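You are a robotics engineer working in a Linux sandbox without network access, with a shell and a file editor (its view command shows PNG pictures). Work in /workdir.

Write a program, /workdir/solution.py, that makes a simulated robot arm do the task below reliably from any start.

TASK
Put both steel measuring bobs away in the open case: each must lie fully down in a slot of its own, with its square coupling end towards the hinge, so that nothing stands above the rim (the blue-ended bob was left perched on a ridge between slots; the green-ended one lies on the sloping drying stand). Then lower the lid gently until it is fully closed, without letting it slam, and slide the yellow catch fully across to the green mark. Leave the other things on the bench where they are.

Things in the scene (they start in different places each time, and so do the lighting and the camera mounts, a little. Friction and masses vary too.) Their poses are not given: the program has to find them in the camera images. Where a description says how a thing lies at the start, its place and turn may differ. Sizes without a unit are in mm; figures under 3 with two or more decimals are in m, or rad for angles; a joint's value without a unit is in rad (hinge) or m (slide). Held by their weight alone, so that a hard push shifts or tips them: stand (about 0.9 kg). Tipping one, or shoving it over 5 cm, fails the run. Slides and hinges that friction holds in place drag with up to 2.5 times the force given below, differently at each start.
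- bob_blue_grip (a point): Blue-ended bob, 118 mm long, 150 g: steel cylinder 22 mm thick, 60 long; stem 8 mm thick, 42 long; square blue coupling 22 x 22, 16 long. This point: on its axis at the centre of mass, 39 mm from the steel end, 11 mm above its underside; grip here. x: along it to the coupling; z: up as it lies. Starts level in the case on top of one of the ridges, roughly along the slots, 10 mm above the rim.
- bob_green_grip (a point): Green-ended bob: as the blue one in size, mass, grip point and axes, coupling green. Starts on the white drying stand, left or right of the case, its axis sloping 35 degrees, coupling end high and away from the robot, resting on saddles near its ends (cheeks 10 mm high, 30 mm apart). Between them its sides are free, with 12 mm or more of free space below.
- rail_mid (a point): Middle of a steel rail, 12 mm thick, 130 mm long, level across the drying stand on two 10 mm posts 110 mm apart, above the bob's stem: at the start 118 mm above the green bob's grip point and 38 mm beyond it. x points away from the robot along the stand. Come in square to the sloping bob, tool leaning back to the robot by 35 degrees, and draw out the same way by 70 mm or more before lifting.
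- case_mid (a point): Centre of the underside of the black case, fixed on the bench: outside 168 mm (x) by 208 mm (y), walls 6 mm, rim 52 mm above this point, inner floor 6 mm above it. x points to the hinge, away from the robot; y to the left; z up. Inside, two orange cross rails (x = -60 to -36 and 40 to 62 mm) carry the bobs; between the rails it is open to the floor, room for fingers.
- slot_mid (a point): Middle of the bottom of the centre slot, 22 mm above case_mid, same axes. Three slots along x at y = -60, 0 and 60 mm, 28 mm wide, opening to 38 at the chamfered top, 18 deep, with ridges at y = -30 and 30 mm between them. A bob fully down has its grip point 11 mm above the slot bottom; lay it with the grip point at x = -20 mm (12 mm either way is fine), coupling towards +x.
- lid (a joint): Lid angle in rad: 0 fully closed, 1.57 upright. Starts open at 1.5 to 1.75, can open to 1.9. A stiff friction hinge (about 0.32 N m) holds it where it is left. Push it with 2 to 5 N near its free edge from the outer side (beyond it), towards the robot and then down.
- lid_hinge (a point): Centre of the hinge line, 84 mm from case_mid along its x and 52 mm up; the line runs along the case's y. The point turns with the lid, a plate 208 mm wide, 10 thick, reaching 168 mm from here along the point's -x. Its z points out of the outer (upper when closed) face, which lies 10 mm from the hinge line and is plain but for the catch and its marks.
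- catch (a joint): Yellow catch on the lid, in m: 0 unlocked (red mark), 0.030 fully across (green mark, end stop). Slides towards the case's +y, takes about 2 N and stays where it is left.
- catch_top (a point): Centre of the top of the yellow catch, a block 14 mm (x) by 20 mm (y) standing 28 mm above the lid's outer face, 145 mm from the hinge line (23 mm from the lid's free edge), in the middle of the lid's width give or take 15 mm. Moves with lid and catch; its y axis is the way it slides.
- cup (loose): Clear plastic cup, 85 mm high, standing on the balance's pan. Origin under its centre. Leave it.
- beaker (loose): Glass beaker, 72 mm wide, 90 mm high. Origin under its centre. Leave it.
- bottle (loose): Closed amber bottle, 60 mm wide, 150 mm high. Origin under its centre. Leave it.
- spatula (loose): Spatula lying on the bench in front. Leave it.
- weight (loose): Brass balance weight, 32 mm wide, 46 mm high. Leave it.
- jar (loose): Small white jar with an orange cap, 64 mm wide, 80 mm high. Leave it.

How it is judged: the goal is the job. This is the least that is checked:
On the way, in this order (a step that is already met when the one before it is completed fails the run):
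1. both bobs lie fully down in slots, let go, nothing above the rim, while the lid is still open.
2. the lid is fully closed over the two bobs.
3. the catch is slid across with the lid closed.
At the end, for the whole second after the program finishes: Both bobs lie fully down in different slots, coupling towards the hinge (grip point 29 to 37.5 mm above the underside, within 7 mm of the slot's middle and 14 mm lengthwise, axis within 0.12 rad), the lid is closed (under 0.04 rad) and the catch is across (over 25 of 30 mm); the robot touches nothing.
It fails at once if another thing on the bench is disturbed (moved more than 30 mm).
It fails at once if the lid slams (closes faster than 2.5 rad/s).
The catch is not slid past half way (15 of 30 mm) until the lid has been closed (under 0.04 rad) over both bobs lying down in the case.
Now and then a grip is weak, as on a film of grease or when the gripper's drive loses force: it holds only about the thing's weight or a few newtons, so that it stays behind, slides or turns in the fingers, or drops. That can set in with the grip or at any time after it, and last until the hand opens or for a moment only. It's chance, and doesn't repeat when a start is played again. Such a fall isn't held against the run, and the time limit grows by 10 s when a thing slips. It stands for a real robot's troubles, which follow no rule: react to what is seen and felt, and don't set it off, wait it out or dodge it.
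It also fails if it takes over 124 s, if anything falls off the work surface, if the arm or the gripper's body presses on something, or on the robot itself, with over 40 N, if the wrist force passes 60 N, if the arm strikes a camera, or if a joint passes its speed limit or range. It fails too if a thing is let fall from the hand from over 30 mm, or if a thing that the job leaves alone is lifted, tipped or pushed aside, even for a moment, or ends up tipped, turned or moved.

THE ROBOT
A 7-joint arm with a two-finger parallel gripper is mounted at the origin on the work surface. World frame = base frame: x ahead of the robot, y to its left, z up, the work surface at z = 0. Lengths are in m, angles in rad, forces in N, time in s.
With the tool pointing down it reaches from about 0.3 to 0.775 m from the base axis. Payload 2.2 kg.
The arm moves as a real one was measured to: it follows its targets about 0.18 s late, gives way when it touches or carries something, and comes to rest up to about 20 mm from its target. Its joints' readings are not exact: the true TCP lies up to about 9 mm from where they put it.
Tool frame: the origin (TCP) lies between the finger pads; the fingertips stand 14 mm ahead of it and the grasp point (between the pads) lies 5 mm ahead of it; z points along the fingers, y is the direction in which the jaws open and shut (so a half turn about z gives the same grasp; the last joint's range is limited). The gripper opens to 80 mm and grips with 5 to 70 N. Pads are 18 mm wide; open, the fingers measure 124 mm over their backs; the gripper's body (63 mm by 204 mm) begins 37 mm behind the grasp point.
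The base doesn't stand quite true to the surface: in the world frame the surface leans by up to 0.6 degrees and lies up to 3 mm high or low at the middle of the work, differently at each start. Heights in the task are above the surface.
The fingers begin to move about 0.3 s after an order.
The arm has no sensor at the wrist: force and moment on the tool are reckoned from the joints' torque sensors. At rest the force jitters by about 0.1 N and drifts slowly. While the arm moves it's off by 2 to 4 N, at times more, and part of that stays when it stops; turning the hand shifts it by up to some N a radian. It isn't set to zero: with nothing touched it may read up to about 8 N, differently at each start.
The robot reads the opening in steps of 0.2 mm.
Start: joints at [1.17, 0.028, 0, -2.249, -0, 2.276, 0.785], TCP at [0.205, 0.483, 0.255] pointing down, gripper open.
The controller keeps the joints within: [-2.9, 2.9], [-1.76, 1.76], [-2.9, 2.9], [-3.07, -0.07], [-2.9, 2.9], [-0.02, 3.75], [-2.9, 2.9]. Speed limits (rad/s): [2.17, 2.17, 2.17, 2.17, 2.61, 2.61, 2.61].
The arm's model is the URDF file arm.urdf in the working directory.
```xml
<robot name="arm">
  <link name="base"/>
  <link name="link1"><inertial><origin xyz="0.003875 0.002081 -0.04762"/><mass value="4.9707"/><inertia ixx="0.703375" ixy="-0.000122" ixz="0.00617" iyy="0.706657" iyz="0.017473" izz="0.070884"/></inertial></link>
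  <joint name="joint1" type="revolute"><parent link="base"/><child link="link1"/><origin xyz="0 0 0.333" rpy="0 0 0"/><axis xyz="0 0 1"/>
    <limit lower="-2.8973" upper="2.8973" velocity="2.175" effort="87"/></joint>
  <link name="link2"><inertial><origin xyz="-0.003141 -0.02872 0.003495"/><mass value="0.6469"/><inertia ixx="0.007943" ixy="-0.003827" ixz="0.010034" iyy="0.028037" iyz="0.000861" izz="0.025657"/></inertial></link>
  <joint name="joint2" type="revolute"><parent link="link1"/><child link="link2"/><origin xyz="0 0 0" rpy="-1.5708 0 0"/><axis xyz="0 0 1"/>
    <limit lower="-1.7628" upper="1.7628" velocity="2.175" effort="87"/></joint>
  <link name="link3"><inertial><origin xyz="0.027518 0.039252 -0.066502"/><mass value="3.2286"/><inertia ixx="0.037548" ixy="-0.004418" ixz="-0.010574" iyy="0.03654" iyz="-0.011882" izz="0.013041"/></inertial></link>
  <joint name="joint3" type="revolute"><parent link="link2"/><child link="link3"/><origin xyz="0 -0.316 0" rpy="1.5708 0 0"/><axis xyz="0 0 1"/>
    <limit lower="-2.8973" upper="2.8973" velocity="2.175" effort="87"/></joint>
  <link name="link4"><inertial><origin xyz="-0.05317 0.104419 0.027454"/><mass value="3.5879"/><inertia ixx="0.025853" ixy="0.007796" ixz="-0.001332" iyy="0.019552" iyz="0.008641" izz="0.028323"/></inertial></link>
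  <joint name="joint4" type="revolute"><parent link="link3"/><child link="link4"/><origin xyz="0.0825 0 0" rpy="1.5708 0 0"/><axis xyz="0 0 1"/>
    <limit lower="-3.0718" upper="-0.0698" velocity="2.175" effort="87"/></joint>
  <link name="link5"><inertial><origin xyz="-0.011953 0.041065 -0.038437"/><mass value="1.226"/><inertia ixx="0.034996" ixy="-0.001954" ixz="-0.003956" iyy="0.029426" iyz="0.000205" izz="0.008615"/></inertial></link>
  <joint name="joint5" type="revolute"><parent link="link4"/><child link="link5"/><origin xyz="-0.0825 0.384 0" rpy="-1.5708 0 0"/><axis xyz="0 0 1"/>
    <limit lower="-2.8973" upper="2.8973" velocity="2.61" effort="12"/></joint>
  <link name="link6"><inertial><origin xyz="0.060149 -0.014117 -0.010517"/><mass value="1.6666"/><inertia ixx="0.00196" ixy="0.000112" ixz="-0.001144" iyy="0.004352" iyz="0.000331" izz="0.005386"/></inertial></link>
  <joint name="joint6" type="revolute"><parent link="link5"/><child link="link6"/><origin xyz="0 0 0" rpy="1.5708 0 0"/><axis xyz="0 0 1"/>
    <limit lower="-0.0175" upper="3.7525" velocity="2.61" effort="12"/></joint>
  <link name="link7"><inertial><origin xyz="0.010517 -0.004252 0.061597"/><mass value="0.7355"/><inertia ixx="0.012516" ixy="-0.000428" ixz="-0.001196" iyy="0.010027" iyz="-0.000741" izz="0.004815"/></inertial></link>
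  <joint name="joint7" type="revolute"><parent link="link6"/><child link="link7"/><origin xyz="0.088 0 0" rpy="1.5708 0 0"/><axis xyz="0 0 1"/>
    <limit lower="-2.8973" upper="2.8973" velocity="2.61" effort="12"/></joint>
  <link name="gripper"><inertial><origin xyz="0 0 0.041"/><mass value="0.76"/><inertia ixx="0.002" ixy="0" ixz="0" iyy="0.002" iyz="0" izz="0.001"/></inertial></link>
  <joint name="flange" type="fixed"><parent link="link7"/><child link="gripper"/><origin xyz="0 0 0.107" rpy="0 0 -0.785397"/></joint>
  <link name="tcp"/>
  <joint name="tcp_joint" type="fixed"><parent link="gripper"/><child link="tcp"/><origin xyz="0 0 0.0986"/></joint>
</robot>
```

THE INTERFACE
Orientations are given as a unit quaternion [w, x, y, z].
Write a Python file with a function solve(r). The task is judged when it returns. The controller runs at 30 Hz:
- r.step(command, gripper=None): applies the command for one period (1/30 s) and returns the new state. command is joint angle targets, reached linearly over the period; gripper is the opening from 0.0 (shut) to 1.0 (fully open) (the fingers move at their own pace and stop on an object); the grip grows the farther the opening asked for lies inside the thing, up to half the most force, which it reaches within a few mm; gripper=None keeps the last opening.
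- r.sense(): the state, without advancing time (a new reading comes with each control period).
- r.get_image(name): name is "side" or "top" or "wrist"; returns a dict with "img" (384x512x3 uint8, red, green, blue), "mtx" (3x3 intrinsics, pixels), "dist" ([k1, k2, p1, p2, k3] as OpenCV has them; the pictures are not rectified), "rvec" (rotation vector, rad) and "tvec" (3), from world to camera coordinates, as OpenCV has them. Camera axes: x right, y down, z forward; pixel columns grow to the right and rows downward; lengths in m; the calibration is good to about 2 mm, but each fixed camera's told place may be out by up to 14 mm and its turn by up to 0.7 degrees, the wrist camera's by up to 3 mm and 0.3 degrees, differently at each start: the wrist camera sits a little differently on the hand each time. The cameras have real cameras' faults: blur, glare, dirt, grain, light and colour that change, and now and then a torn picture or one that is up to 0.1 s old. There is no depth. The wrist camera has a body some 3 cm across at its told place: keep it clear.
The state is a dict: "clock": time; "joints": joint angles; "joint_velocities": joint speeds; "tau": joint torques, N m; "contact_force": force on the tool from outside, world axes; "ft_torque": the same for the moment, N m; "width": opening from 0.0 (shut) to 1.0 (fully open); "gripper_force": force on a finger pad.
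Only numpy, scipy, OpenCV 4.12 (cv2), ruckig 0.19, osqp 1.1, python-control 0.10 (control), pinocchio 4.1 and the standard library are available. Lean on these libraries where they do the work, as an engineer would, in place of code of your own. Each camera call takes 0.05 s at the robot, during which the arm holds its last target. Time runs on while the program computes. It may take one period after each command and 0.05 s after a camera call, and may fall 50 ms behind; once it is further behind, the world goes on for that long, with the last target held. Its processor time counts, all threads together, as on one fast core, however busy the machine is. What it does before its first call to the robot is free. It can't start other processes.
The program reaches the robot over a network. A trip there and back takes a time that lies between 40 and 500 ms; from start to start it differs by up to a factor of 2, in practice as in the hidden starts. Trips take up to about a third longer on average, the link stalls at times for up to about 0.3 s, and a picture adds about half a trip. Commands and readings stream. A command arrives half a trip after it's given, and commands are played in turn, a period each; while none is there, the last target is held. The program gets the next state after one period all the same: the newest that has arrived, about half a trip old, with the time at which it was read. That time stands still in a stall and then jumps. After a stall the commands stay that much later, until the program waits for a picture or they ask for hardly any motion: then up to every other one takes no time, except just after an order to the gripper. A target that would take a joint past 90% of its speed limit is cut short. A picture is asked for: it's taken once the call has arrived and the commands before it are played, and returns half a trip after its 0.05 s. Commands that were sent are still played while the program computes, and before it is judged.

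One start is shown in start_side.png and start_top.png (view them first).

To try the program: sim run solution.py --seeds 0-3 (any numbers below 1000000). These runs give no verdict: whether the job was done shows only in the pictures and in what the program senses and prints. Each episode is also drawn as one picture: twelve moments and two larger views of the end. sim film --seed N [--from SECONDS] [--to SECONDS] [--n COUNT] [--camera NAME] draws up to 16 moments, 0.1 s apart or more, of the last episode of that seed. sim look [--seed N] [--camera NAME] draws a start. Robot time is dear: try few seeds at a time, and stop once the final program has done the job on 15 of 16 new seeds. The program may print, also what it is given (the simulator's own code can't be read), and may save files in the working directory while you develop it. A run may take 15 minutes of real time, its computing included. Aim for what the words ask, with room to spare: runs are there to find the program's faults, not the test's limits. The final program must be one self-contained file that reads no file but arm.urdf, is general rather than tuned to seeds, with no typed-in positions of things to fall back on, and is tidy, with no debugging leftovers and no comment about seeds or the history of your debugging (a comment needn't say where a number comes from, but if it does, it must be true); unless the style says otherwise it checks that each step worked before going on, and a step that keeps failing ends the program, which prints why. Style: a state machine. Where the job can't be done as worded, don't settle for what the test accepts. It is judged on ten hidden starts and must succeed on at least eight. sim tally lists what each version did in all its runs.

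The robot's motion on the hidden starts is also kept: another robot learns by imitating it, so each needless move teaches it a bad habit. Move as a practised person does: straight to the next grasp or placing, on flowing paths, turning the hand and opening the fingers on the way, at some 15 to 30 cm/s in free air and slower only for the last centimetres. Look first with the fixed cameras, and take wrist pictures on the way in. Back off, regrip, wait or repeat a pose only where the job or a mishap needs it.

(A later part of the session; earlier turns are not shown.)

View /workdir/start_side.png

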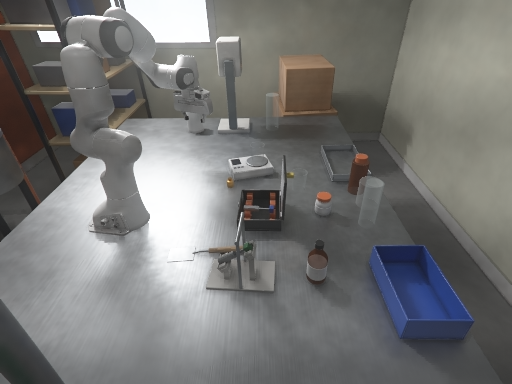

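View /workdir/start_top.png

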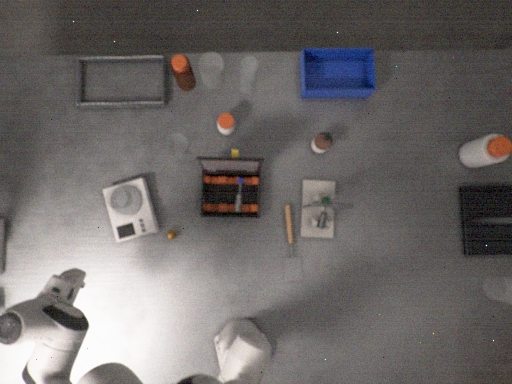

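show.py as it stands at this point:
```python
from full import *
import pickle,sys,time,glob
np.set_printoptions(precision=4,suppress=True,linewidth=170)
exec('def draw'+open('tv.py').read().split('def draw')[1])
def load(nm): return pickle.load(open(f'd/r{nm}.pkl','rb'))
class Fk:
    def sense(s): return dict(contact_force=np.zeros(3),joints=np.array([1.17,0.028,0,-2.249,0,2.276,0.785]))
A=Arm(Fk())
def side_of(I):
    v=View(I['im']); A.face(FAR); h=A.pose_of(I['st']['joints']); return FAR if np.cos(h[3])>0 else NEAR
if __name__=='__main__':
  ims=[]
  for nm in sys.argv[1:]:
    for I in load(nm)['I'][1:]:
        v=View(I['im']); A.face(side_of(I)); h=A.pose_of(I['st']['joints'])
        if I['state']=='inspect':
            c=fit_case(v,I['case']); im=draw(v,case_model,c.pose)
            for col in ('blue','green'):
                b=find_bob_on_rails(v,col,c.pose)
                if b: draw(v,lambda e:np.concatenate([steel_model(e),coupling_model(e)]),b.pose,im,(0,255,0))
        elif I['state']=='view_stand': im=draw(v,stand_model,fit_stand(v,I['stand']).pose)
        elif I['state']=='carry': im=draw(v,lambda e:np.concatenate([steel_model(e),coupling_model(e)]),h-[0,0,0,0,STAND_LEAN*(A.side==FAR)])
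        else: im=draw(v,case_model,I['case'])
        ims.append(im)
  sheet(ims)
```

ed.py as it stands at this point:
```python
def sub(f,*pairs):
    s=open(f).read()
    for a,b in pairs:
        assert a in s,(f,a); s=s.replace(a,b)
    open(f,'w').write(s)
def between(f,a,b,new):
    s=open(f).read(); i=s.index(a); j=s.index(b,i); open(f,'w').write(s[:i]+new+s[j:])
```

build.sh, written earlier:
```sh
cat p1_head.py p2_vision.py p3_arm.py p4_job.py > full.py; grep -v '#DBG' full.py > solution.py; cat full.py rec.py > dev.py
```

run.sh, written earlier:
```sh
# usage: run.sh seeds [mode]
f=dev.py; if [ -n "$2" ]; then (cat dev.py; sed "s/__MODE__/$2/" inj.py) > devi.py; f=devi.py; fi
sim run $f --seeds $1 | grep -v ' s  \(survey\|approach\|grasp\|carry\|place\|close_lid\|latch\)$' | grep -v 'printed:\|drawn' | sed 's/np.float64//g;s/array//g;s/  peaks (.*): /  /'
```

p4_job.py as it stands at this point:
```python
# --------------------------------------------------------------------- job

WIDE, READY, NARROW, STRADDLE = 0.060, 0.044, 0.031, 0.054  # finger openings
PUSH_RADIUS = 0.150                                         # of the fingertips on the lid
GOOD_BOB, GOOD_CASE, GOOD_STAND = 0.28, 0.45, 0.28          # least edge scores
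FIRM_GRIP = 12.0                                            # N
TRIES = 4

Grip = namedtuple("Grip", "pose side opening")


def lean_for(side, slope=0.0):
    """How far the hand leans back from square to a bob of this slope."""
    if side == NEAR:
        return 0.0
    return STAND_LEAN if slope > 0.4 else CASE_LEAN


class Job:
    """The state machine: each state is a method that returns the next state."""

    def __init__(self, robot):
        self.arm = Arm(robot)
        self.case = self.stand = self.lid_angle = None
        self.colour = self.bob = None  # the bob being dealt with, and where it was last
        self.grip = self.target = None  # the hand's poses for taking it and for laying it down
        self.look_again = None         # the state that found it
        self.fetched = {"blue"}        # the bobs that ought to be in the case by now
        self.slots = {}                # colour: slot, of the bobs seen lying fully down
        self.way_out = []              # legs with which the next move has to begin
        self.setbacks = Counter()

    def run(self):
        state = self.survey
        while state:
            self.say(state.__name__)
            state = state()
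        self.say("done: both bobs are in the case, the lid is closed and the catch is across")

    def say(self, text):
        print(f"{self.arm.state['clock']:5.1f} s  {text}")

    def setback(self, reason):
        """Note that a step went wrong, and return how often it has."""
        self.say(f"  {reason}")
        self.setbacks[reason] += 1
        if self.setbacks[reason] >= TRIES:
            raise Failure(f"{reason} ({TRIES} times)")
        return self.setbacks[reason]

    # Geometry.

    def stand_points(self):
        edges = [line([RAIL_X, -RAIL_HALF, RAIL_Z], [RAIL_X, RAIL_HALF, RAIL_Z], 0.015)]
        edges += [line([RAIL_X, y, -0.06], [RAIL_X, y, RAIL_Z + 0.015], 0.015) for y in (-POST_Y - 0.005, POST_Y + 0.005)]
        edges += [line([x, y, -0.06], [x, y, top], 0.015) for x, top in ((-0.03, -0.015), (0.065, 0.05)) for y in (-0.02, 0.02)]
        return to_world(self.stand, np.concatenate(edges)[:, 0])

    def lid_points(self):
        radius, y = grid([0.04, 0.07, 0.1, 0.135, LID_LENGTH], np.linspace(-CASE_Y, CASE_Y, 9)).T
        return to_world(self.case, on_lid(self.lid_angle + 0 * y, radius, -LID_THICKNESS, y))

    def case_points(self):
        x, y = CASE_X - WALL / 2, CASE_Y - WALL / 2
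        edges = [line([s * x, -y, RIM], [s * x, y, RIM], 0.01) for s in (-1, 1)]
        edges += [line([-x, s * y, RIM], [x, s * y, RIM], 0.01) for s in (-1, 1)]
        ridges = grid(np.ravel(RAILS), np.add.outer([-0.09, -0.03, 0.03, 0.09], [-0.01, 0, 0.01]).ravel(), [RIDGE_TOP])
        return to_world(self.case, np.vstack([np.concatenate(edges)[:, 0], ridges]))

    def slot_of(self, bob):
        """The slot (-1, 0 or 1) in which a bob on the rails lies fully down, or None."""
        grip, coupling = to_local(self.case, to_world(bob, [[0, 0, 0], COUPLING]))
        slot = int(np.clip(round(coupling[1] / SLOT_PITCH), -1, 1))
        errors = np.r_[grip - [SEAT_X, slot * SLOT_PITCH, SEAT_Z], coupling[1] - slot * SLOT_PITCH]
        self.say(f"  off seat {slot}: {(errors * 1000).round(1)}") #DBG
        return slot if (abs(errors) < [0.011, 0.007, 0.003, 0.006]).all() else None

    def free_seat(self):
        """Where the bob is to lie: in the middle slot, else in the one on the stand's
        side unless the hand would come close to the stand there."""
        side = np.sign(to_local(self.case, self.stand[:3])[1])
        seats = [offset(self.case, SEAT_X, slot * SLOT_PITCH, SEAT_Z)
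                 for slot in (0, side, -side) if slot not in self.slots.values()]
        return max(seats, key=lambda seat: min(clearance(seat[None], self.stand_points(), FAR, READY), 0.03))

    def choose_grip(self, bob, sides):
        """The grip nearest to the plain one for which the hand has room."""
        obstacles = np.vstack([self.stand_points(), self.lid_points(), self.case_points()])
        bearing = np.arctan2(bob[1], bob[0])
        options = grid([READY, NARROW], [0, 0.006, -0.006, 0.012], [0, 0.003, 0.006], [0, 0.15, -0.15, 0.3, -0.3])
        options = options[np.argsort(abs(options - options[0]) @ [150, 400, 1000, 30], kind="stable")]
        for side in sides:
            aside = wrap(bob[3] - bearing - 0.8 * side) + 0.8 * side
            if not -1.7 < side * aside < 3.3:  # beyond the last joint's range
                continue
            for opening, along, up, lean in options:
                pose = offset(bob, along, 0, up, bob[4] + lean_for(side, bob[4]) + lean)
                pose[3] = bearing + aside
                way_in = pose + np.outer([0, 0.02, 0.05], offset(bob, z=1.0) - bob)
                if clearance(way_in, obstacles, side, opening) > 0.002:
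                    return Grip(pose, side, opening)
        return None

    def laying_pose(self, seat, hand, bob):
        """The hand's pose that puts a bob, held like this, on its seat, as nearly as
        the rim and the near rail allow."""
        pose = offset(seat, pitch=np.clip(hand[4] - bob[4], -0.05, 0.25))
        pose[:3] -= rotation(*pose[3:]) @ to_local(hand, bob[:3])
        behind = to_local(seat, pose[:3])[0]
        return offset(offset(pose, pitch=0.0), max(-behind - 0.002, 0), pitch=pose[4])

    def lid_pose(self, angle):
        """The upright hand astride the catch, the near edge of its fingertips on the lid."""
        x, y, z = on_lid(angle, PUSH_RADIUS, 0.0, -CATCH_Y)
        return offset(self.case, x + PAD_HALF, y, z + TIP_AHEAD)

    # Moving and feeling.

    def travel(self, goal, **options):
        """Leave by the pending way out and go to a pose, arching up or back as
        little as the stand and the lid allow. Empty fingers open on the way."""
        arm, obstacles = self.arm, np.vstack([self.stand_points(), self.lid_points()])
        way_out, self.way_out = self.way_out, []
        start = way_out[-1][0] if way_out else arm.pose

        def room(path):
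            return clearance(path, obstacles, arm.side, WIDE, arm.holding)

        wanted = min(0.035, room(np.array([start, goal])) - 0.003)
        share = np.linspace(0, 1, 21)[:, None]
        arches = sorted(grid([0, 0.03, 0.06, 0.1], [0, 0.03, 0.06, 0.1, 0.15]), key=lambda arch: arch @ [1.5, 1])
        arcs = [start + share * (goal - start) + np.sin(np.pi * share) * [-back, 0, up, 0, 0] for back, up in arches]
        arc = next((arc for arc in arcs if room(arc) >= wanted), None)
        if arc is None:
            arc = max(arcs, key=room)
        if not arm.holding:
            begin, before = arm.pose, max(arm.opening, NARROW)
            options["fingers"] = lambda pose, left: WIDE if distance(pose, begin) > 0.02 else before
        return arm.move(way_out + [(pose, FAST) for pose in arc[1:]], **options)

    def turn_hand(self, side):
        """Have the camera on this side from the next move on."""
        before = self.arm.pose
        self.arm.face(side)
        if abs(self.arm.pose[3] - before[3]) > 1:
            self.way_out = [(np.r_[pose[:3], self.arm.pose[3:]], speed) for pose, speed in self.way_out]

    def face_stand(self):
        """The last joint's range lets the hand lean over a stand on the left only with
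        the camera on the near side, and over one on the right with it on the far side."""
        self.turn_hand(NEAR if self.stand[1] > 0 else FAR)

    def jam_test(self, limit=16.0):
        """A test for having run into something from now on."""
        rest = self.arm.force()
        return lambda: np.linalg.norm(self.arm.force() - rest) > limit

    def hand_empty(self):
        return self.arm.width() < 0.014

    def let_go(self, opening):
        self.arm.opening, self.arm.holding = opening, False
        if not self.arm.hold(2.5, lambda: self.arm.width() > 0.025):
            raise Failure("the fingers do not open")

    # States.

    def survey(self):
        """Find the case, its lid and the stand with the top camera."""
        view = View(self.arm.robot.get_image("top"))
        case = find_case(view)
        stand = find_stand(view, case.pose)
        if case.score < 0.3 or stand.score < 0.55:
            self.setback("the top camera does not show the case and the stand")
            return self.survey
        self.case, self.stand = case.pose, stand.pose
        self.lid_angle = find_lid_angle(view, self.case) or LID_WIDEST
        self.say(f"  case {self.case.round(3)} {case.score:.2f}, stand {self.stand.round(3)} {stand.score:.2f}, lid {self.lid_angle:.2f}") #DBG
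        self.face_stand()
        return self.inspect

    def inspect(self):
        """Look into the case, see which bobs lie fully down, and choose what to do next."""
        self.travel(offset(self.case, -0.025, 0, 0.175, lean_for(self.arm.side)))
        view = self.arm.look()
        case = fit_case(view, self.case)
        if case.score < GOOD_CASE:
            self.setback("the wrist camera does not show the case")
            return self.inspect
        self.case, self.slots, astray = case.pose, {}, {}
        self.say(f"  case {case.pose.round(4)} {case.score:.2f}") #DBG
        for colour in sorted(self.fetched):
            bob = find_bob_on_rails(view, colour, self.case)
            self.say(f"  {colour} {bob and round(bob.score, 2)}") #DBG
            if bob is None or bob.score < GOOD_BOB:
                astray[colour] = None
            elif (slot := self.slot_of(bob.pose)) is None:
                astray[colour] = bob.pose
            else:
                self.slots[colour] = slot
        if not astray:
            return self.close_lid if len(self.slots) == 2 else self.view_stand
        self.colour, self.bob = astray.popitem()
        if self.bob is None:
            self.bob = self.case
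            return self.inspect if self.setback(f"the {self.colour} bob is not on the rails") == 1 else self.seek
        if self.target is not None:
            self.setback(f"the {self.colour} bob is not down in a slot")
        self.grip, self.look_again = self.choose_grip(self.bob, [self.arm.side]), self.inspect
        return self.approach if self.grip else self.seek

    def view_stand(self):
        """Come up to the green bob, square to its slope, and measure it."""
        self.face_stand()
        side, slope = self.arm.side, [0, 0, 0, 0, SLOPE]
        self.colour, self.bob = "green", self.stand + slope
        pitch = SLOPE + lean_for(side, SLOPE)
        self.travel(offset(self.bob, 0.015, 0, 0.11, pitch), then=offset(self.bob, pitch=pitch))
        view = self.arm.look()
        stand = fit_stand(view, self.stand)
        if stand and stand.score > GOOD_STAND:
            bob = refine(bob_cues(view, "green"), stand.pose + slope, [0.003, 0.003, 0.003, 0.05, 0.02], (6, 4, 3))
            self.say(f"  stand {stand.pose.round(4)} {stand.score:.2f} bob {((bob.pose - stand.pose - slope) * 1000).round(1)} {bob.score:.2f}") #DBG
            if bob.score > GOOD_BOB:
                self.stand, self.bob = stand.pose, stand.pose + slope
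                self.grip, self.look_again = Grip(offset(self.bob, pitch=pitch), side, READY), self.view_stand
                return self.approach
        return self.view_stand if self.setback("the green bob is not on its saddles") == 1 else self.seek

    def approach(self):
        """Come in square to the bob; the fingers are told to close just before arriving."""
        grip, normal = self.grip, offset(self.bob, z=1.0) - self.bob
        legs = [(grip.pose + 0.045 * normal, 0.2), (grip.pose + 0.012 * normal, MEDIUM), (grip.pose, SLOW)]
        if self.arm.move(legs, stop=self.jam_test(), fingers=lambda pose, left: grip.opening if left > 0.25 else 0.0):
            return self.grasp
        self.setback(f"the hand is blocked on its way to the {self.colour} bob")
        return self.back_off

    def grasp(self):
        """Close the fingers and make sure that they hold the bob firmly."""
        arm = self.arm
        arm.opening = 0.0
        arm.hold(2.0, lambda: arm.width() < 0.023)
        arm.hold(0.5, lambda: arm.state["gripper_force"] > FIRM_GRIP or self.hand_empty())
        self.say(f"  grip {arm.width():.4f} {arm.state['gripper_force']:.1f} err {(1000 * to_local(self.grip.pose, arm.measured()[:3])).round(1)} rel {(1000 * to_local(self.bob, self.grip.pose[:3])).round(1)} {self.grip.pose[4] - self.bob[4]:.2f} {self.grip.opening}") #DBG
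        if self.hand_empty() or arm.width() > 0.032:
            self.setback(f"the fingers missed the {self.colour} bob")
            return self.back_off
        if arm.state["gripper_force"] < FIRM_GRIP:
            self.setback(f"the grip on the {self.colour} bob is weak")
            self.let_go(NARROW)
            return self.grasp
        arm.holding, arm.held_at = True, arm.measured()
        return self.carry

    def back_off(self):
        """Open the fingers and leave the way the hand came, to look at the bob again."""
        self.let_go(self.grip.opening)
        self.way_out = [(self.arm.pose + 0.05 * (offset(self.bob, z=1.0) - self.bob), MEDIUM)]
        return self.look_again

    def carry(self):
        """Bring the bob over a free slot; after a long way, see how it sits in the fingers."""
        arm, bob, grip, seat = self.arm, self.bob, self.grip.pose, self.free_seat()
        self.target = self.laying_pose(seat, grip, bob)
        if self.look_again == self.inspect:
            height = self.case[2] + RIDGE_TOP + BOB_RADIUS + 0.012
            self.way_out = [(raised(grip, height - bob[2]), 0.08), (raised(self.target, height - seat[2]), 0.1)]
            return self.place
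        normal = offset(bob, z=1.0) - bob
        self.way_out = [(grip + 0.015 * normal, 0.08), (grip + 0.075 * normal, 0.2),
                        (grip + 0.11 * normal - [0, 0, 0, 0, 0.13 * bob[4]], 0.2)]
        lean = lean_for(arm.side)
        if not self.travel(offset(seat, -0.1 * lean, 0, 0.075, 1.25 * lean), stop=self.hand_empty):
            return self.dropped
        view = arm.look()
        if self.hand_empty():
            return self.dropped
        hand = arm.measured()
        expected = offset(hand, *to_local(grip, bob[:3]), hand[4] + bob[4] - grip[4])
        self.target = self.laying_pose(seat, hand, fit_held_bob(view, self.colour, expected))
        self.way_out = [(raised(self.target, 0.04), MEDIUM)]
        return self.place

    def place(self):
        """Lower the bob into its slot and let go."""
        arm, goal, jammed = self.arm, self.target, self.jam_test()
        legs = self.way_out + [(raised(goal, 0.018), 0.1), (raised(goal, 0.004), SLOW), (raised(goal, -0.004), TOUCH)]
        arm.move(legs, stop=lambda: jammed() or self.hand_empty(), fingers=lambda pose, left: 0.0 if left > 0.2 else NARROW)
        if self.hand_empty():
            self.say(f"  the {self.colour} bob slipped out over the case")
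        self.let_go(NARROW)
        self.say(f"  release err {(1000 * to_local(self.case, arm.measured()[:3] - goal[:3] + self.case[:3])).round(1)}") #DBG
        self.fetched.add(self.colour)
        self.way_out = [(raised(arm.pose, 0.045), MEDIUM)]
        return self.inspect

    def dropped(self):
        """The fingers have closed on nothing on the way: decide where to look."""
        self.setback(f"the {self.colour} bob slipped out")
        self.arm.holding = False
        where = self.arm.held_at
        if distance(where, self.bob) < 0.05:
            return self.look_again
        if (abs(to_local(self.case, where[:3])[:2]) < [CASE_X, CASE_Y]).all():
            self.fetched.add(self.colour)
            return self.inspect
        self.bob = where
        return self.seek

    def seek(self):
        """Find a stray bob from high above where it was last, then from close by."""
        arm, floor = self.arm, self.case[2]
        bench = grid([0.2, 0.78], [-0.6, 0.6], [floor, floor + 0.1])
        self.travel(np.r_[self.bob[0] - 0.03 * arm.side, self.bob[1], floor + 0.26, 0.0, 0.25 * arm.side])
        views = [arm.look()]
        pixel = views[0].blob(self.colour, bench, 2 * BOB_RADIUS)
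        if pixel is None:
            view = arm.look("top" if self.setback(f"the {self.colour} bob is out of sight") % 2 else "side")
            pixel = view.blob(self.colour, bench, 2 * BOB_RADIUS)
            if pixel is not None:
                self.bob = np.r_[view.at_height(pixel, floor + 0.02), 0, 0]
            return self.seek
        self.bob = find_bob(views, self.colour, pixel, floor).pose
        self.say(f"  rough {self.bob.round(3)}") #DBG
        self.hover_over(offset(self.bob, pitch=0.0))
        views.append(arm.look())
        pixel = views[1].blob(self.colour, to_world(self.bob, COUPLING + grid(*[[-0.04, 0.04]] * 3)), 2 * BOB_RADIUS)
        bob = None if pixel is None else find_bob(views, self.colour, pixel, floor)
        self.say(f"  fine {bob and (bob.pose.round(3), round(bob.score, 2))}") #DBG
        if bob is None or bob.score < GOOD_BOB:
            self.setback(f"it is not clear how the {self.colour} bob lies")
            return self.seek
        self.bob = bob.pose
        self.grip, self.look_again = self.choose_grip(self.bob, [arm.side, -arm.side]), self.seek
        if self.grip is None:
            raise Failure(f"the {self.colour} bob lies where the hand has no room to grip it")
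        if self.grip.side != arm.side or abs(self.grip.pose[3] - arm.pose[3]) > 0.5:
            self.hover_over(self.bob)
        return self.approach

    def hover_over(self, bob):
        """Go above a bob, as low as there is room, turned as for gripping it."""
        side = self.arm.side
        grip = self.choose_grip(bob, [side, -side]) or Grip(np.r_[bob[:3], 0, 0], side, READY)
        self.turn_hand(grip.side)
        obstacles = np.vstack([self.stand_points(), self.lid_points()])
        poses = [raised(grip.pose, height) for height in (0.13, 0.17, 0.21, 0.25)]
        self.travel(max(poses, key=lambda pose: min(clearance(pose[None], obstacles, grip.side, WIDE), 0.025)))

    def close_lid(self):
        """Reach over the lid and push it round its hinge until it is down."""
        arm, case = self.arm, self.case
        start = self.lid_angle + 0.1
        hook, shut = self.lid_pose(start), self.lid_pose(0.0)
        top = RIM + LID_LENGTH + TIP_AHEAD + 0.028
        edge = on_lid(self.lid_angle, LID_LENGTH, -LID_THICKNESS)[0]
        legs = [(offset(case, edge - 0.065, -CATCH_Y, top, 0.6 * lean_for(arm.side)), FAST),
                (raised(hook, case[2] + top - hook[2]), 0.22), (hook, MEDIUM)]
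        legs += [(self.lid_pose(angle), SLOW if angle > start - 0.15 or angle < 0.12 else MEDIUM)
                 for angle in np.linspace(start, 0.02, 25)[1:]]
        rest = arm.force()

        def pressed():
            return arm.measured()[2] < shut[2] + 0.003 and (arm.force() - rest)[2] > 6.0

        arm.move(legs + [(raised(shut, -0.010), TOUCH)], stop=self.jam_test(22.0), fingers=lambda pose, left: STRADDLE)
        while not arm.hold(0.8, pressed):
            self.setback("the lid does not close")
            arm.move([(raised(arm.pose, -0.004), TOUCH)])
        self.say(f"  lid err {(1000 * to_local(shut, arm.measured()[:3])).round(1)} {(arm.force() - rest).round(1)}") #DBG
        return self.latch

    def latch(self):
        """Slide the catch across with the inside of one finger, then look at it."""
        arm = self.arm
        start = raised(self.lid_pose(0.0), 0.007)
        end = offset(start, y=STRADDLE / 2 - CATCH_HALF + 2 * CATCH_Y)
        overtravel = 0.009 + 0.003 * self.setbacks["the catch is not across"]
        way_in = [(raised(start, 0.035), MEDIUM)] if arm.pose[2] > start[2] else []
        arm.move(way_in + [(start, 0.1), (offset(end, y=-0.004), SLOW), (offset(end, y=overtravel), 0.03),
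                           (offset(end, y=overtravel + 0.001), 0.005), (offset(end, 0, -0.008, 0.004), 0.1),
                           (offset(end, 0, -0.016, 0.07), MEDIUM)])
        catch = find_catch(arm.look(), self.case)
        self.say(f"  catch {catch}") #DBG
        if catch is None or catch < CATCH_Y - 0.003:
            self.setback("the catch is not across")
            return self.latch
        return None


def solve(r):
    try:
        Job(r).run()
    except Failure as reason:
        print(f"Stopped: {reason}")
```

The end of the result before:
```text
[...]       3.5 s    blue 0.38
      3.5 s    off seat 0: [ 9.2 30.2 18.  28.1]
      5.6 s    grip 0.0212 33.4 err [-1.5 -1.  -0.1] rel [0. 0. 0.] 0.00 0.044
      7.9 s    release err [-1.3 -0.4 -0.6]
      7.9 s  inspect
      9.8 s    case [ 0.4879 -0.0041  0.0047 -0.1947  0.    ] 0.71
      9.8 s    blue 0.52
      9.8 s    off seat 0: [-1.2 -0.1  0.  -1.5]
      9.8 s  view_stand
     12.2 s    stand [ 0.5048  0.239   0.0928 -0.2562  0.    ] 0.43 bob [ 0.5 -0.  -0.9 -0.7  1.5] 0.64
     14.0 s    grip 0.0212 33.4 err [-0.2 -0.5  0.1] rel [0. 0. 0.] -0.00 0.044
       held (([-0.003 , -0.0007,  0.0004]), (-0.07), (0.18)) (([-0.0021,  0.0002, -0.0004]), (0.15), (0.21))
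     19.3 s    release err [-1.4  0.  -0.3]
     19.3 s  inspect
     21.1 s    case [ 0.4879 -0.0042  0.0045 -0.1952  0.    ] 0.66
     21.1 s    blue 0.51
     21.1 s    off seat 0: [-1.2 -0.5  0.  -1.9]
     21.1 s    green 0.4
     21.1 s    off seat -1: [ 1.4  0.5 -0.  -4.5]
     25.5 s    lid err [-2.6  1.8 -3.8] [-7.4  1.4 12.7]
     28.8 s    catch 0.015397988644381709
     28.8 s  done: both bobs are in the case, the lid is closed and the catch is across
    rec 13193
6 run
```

```bash
cd /workdir; python3 - <<'E'
from show import *
d=load('44704'); A.face(NEAR); c=d['I'][2]['case']
for l in d['L'][130:215:2]:
    s=l[1]; print('%.2f'%s['clock'],(1e3*to_local(c,l[4][:3])).round(1),(1e3*to_local(c,A.pose_of(s['joints'])[:3])).round(1),s['contact_force'].round(1),round(s['width']*80,1),round(s['gripper_force'],1),round(l[2],2))
from ed import *
sub('p4_job.py',("offset(self.case, -0.025, 0, 0.175","offset(self.case, -0.019, 0, 0.175"))
E
sh build.sh; sh run.sh 16-17 "('drop','green',0.19)"; sh run.sh 18-19 "('drop','green',0.02)"
```

```text
5.29 [-14.7 -25.3  51. ] [-16.4 -26.1  54.6] [1.3 3.5 3.6] 44.0 0.0 0.0
5.38 [-14.7 -25.3  51. ] [-15.9 -26.   54.7] [1.4 3.5 3.5] 44.0 0.0 0.0
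5.45 [-14.7 -25.3  51. ] [-15.8 -25.9  54.5] [1.9 4.  3.9] 44.0 0.0 0.0
5.50 [-14.7 -25.3  51. ] [-15.8 -25.9  54.1] [1.7 4.  4.2] 44.0 0.0 0.0
5.54 [-14.7 -25.3  51. ] [-15.9 -25.9  53.7] [1.1 3.8 4. ] 44.0 0.0 0.0
5.54 [-14.7 -25.3  51. ] [-15.9 -25.9  53.7] [1.1 3.8 4. ] 44.0 0.0 0.0
5.71 [-14.7 -25.3  51. ] [-16.3 -26.   51.9] [1.4 3.5 4.7] 36.4 0.0 0.0
5.78 [-14.7 -25.3  51. ] [-16.5 -26.   51.2] [0.8 3.4 4.8] 29.1 0.0 0.0
5.85 [-14.7 -25.3  51. ] [-16.5 -25.9  50.9] [1.3 3.4 4.1] 22.6 0.1 0.0
5.92 [-14.7 -25.3  51. ] [-16.5 -25.9  50.9] [1.2 3.7 4.5] 21.2 34.9 0.0
5.98 [-14.7 -25.3  51.3] [-16.5 -25.9  50.9] [1.2 3.8 4.5] 21.2 34.9 0.0
6.05 [-14.7 -25.3  52.6] [-16.5 -25.9  50.9] [1.3 3.7 4.3] 21.2 34.9 0.0
6.12 [-14.7 -25.   55. ] [-16.5 -25.9  50.9] [1.4 3.6 3.8] 21.6 10.3 0.0
6.17 [-15.  -23.8  58.1] [-16.5 -25.9  50.9] [1.6 3.6 3.8] 21.6 9.1 0.0
6.25 [-15.6 -21.   60.8] [-16.5 -25.9  50.9] [1.  3.8 3.5] 21.6 9.0 0.0
6.32 [-16.5 -16.5  62.4] [-16.4 -25.9  51. ] [1.4 3.4 2.6] 21.6 9.0 0.0
6.38 [-17.7 -10.9  62.6] [-16.1 -25.9  51.7] [1.2 4.3 1.8] 21.6 9.0 0.0
6.42 [-18.8  -5.8  61.3] [-15.6 -25.8  53. ] [1.2 3.7 1.1] 21.6 9.0 0.0
6.52 [-19.5  -2.3  58.4] [-14.8 -24.5  57.7] [1.7 2.4 1.1] 21.6 9.0 0.0
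6.54 [-19.9  -0.6  54.2] [-14.8 -23.6  58.9] [2.1 1.9 2.3] 21.6 9.0 0.0
6.61 [-20.   -0.1  49.4] [-14.8 -19.9  61.9] [1.6 0.9 5.8] 20.6 9.1 0.0
6.72 [-20.    0.   44.9] [-16.7 -10.5  63.6] [2.8 2.4 2.1] 19.3 33.3 0.0
6.78 [-20.    0.   41.1] [-18.5  -5.4  61.8] [1.8 2.6 2. ] 19.3 33.4 0.0
6.84 [-20.   0.  38.] [-20.6  -1.1  58.7] [2.4 3.5 2.5] 19.3 33.3 0.0
6.88 [-20.    0.   35.5] [-21.5   0.6  56.1] [2.7 4.3 2.2] 19.3 33.3 0.0
6.94 [-20.    0.   33.6] [-22.4   1.6  52. ] [2.1 3.6 2.4] 19.3 33.3 0.0
7.04 [-20.   0.  32.] [-23.5   1.3  44.6] [-8.1  6.3 37.5] 19.3 39.5 0.0
7.09 [-20.    0.   30.6] [-22.4   0.8  44.8] [1.7 3.5 2.7] 19.3 33.4 0.0
7.14 [-20.    0.   29.7] [-21.8   0.4  44.7] [0.7 3.7 8.2] 19.3 34.3 0.39
7.24 [-20.    0.   29.2] [-21.3   0.2  44.6] [0.  5.  8.9] 19.3 34.4 0.39
7.32 [-20.   0.  29.] [-21.1   0.1  44.6] [-0.4  4.7 10.6] 19.3 34.6 0.39
7.38 [-20.   0.  29.] [-21.    0.1  44.6] [-1.   5.1 11.6] 19.3 34.7 0.39
7.45 [-20.   0.  29.] [-20.8   0.1  44.6] [-1.2  5.  12.1] 19.3 34.7 0.39
7.52 [-20.   0.  29.] [-20.7   0.1  44.5] [-1.4  4.6 12.4] 19.3 34.7 0.39
7.57 [-20.   0.  29.] [-20.7   0.1  44.6] [-1.7  4.7 12. ] 19.3 34.7 0.39
7.63 [-20.   0.  29.] [-20.6   0.1  44.5] [-1.9  4.8 11.9] 19.3 34.8 0.39
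7.71 [-20.   0.  29.] [-20.6   0.1  44.5] [-2.1  4.7 12.2] 19.3 34.8 0.39
7.78 [-20.   0.  29.] [-20.6  -0.   44.1] [1.8 3.8 4.9] 22.6 0.0 0.39
7.83 [-20.   0.  29.] [-21.2  -0.3  41.5] [2.  3.8 4.2] 27.6 0.0 0.39
7.90 [-20.    0.   29.7] [-22.1  -0.6  37.3] [1.7 3.8 4.2] 30.1 0.0 0.39
7.97 [-20.   0.  32.] [-22.9  -0.7  33. ] [2.1 3.3 4.4] 30.8 0.0 0.39
8.05 [-20.   0.  37.] [-23.3  -0.8  29.1] [1.9 3.4 4.6] 31.0 0.0 0.39
8.12 [-20.    0.   44.7] [-23.2  -0.9  27.5] [1.6 4.1 3.8] 31.0 0.0 0.39
seed 16: ran (22.68 s, 0.89 s of it while the program computed)
  {'wrist_N': 2.23, 'joint_speed': 0.61}
      0.0 s    case [ 0.516  0.052  0.    -0.1    0.   ] 0.54, stand [0.344 0.236 0.087 0.24  0.   ] 1.38, lid 1.75
      0.0 s  inspect
      3.5 s    case [ 0.54    0.0578  0.0096 -0.0597  0.    ] 0.66
      3.5 s    blue 0.39
      3.5 s    off seat 0: [  4.4 -25.1  18.  -26.5]
      5.5 s    grip 0.0212 34.6 err [-1.6 -1.  -0.2] rel [0. 0. 0.] 0.00 0.044
      7.4 s    release err [-1.2 -1.2 -0.8]
      7.4 s  inspect
      9.1 s    case [ 0.5406  0.0575  0.0098 -0.0603  0.    ] 0.79
      9.1 s    blue 0.48
      9.1 s    off seat 0: [-0.7  2.9 -0.  -0.7]
      9.1 s  view_stand
     11.9 s    stand [ 0.3554  0.2457  0.0949  0.259  -0.    ] 0.47 bob [ 0.9  0.4 -1.4  1.5 -3.5] 0.58
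     13.8 s    grip 0.0212 34.1 err [-0.5 -0.7  0.5] rel [0. 0. 0.] 0.00 0.044
     17.1 s  dropped
     17.1 s    the green bob slipped out
     17.1 s  seek
     18.6 s    rough [ 0.448  0.078  0.103  1.243 -0.305]
     20.9 s    fine (([0.433, 0.094, 0.039, 0.949, 0.399]), (0.35))
    Stopped: the green bob lies where the hand has no room to grip it
    rec 7679
seed 17: ran (24.94 s, 1.18 s of it while the program computed)
  {'wrist_N': 6.82, 'joint_speed': 0.63}
      0.0 s    case [ 0.5    0.016  0.    -0.02   0.   ] 0.59, stand [ 0.452  0.356  0.087 -0.06   0.   ] 1.06, lid 1.63
      0.0 s  inspect
      3.5 s    case [ 0.5248  0.0037  0.0084 -0.0564  0.    ] 0.68
      3.5 s    blue 0.47
      3.5 s    off seat 1: [  9.8 -26.3  18.  -25.6]
      5.6 s    grip 0.0212 35.0 err [-1.7 -0.9 -0.1] rel [0. 0. 0.] 0.00 0.044
      7.8 s    release err [-1.4 -0.7 -0.7]
      7.8 s  inspect
      9.5 s    case [ 0.5251  0.0031  0.0088 -0.0537  0.    ] 0.78
      9.5 s    blue 0.48
      9.5 s    off seat 0: [-1.   2.2  0.   0. ]
      9.5 s  view_stand
     12.2 s    stand [ 0.4671  0.3449  0.096  -0.0323  0.    ] 0.48 bob [-0.6 -0.1  0.   6.   4.4] 0.62
     14.1 s    grip 0.0212 34.9 err [-0.2 -0.8 -0.1] rel [0. 0. 0.] -0.00 0.044
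     17.2 s  dropped
     17.2 s    the green bob slipped out
     17.2 s  inspect
     18.6 s    case [ 5.243e-01  5.000e-04  1.350e-02 -5.270e-02 -0.000e+00] 0.66
     18.6 s    blue 0.57
     18.6 s    off seat 0: [-3.4  3.5  0.   2.1]
     18.6 s    green None
     18.6 s    the green bob is not on the rails
     18.6 s  inspect
     19.8 s    case [ 5.243e-01  5.000e-04  1.340e-02 -5.230e-02 -0.000e+00] 0.66
     19.8 s    blue 0.59
     19.8 s    off seat 0: [-3.9  3.4  0.   1.9]
     19.8 s    green None
     19.8 s    the green bob is not on the rails
     19.8 s  seek
     21.4 s    rough [ 0.499  0.06   0.053 -0.66  -0.291]
     23.0 s    fine (([ 0.498,  0.058,  0.05 , -0.596, -0.322]), (0.48))
    Stopped: the green bob lies where the hand has no room to grip it
    rec 5113
2 run
seed 18: ran (35.24 s, 0.99 s of it while the program computed)
  {'wrist_N': 7.45, 'joint_speed': 0.61}
      0.0 s    case [ 0.496  0.076  0.    -0.18   0.   ] 0.52, stand [ 0.552  0.404  0.087 -0.06   0.   ] 0.89, lid 1.59
      0.0 s  inspect
      3.2 s    case [ 0.5055  0.0672  0.01   -0.1786  0.    ] 0.63
      3.2 s    blue 0.47
      3.2 s    off seat 1: [  7.8 -24.   18.  -24. ]
      5.1 s    grip 0.0212 35.0 err [-1.1 -1.4 -0.1] rel [0. 0. 0.] 0.00 0.044
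      7.1 s    release err [-1.  -0.9 -0.6]
      7.1 s  inspect
      8.6 s    case [ 0.5059  0.0665  0.0103 -0.1772  0.    ] 0.71
      8.6 s    blue 0.57
      8.6 s    off seat 0: [-0.4  2.3  0.   0.9]
      8.6 s  view_stand
     10.8 s    stand [ 0.5578  0.4026  0.0986 -0.0679  0.    ] 0.45 bob [-1.2  0.1 -0.4 -0.1  3.7] 0.66
     12.5 s    grip 0.0212 33.4 err [-0.9 -0.6 -0.3] rel [0. 0. 0.] -0.00 0.044
     14.2 s  dropped
     14.2 s    the green bob slipped out
     14.2 s  seek
     15.8 s    rough [ 0.462  0.421  0.1   -0.148 -0.315]
     17.2 s    fine (([ 0.473,  0.414,  0.038, -0.066,  0.671]), (0.69))
     19.9 s    grip 0.0210 35.0 err [ 0.4 -1.2 -0.4] rel [0. 0. 0.] 0.00 0.044
       held (([-0.0015, -0.0001,  0.0005]), (-0.08), (0.27)) (([-0.002 , -0.    ,  0.0006]), (-0.16), (0.27))
     24.6 s    release err [-1.  -1.4 -3.6]
     24.6 s  inspect
     26.2 s    case [ 0.5058  0.0664  0.0103 -0.1761  0.    ] 0.67
     26.2 s    blue 0.57
     26.2 s    off seat 0: [-0.3  2.3  0.   0.9]
     26.2 s    green 0.31
     26.2 s    off seat 1: [-1.   1.8  0.   1.8]
     30.7 s    lid err [-6.3  4.1 -5.4] [-4.2  2.2  6.3]
     33.8 s    catch 0.016334407747139432
     33.8 s  done: both bobs are in the case, the lid is closed and the catch is across
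    rec 14629
seed 19: ran (16.44 s, 0.41 s of it while the program computed)
  {'wrist_N': 5.09, 'joint_speed': 0.61}
      0.0 s    case [ 0.552  0.16   0.    -0.18   0.   ] 0.56, stand [ 0.348 -0.28   0.087 -0.3    0.   ] 1.20, lid 1.64
      0.0 s  inspect
      3.0 s    case [ 0.5488  0.1476  0.0052 -0.1859  0.    ] 0.61
      3.0 s    blue 0.55
      3.0 s    off seat 0: [ 1.2 33.  18.  29.5]
      5.0 s    grip 0.0212 34.3 err [ 0.  -1.4 -0.1] rel [0. 0. 0.] 0.17 0.044
      7.0 s    release err [-0.  -0.8 -0.6]
      7.0 s  inspect
      8.5 s    case [ 0.5488  0.1474  0.0053 -0.1864  0.    ] 0.66
      8.5 s    blue 0.49
      8.5 s    off seat 0: [-0.5  2.1 -0.   0.6]
      8.5 s  view_stand
     13.1 s    stand [ 0.3266 -0.298   0.0835 -0.2854 -0.    ] 0.50 bob [-0.  -0.5 -1.3 -3.4 -4.8] 0.73
     14.9 s    grip 0.0210 35.0 err [0.4 1.5 1.2] rel [0. 0. 0.] 0.13 0.044
    Stopped: the arm cannot reach [ 0.501  0.095  0.113 -0.186  0.213]
    rec 28789
2 run
```

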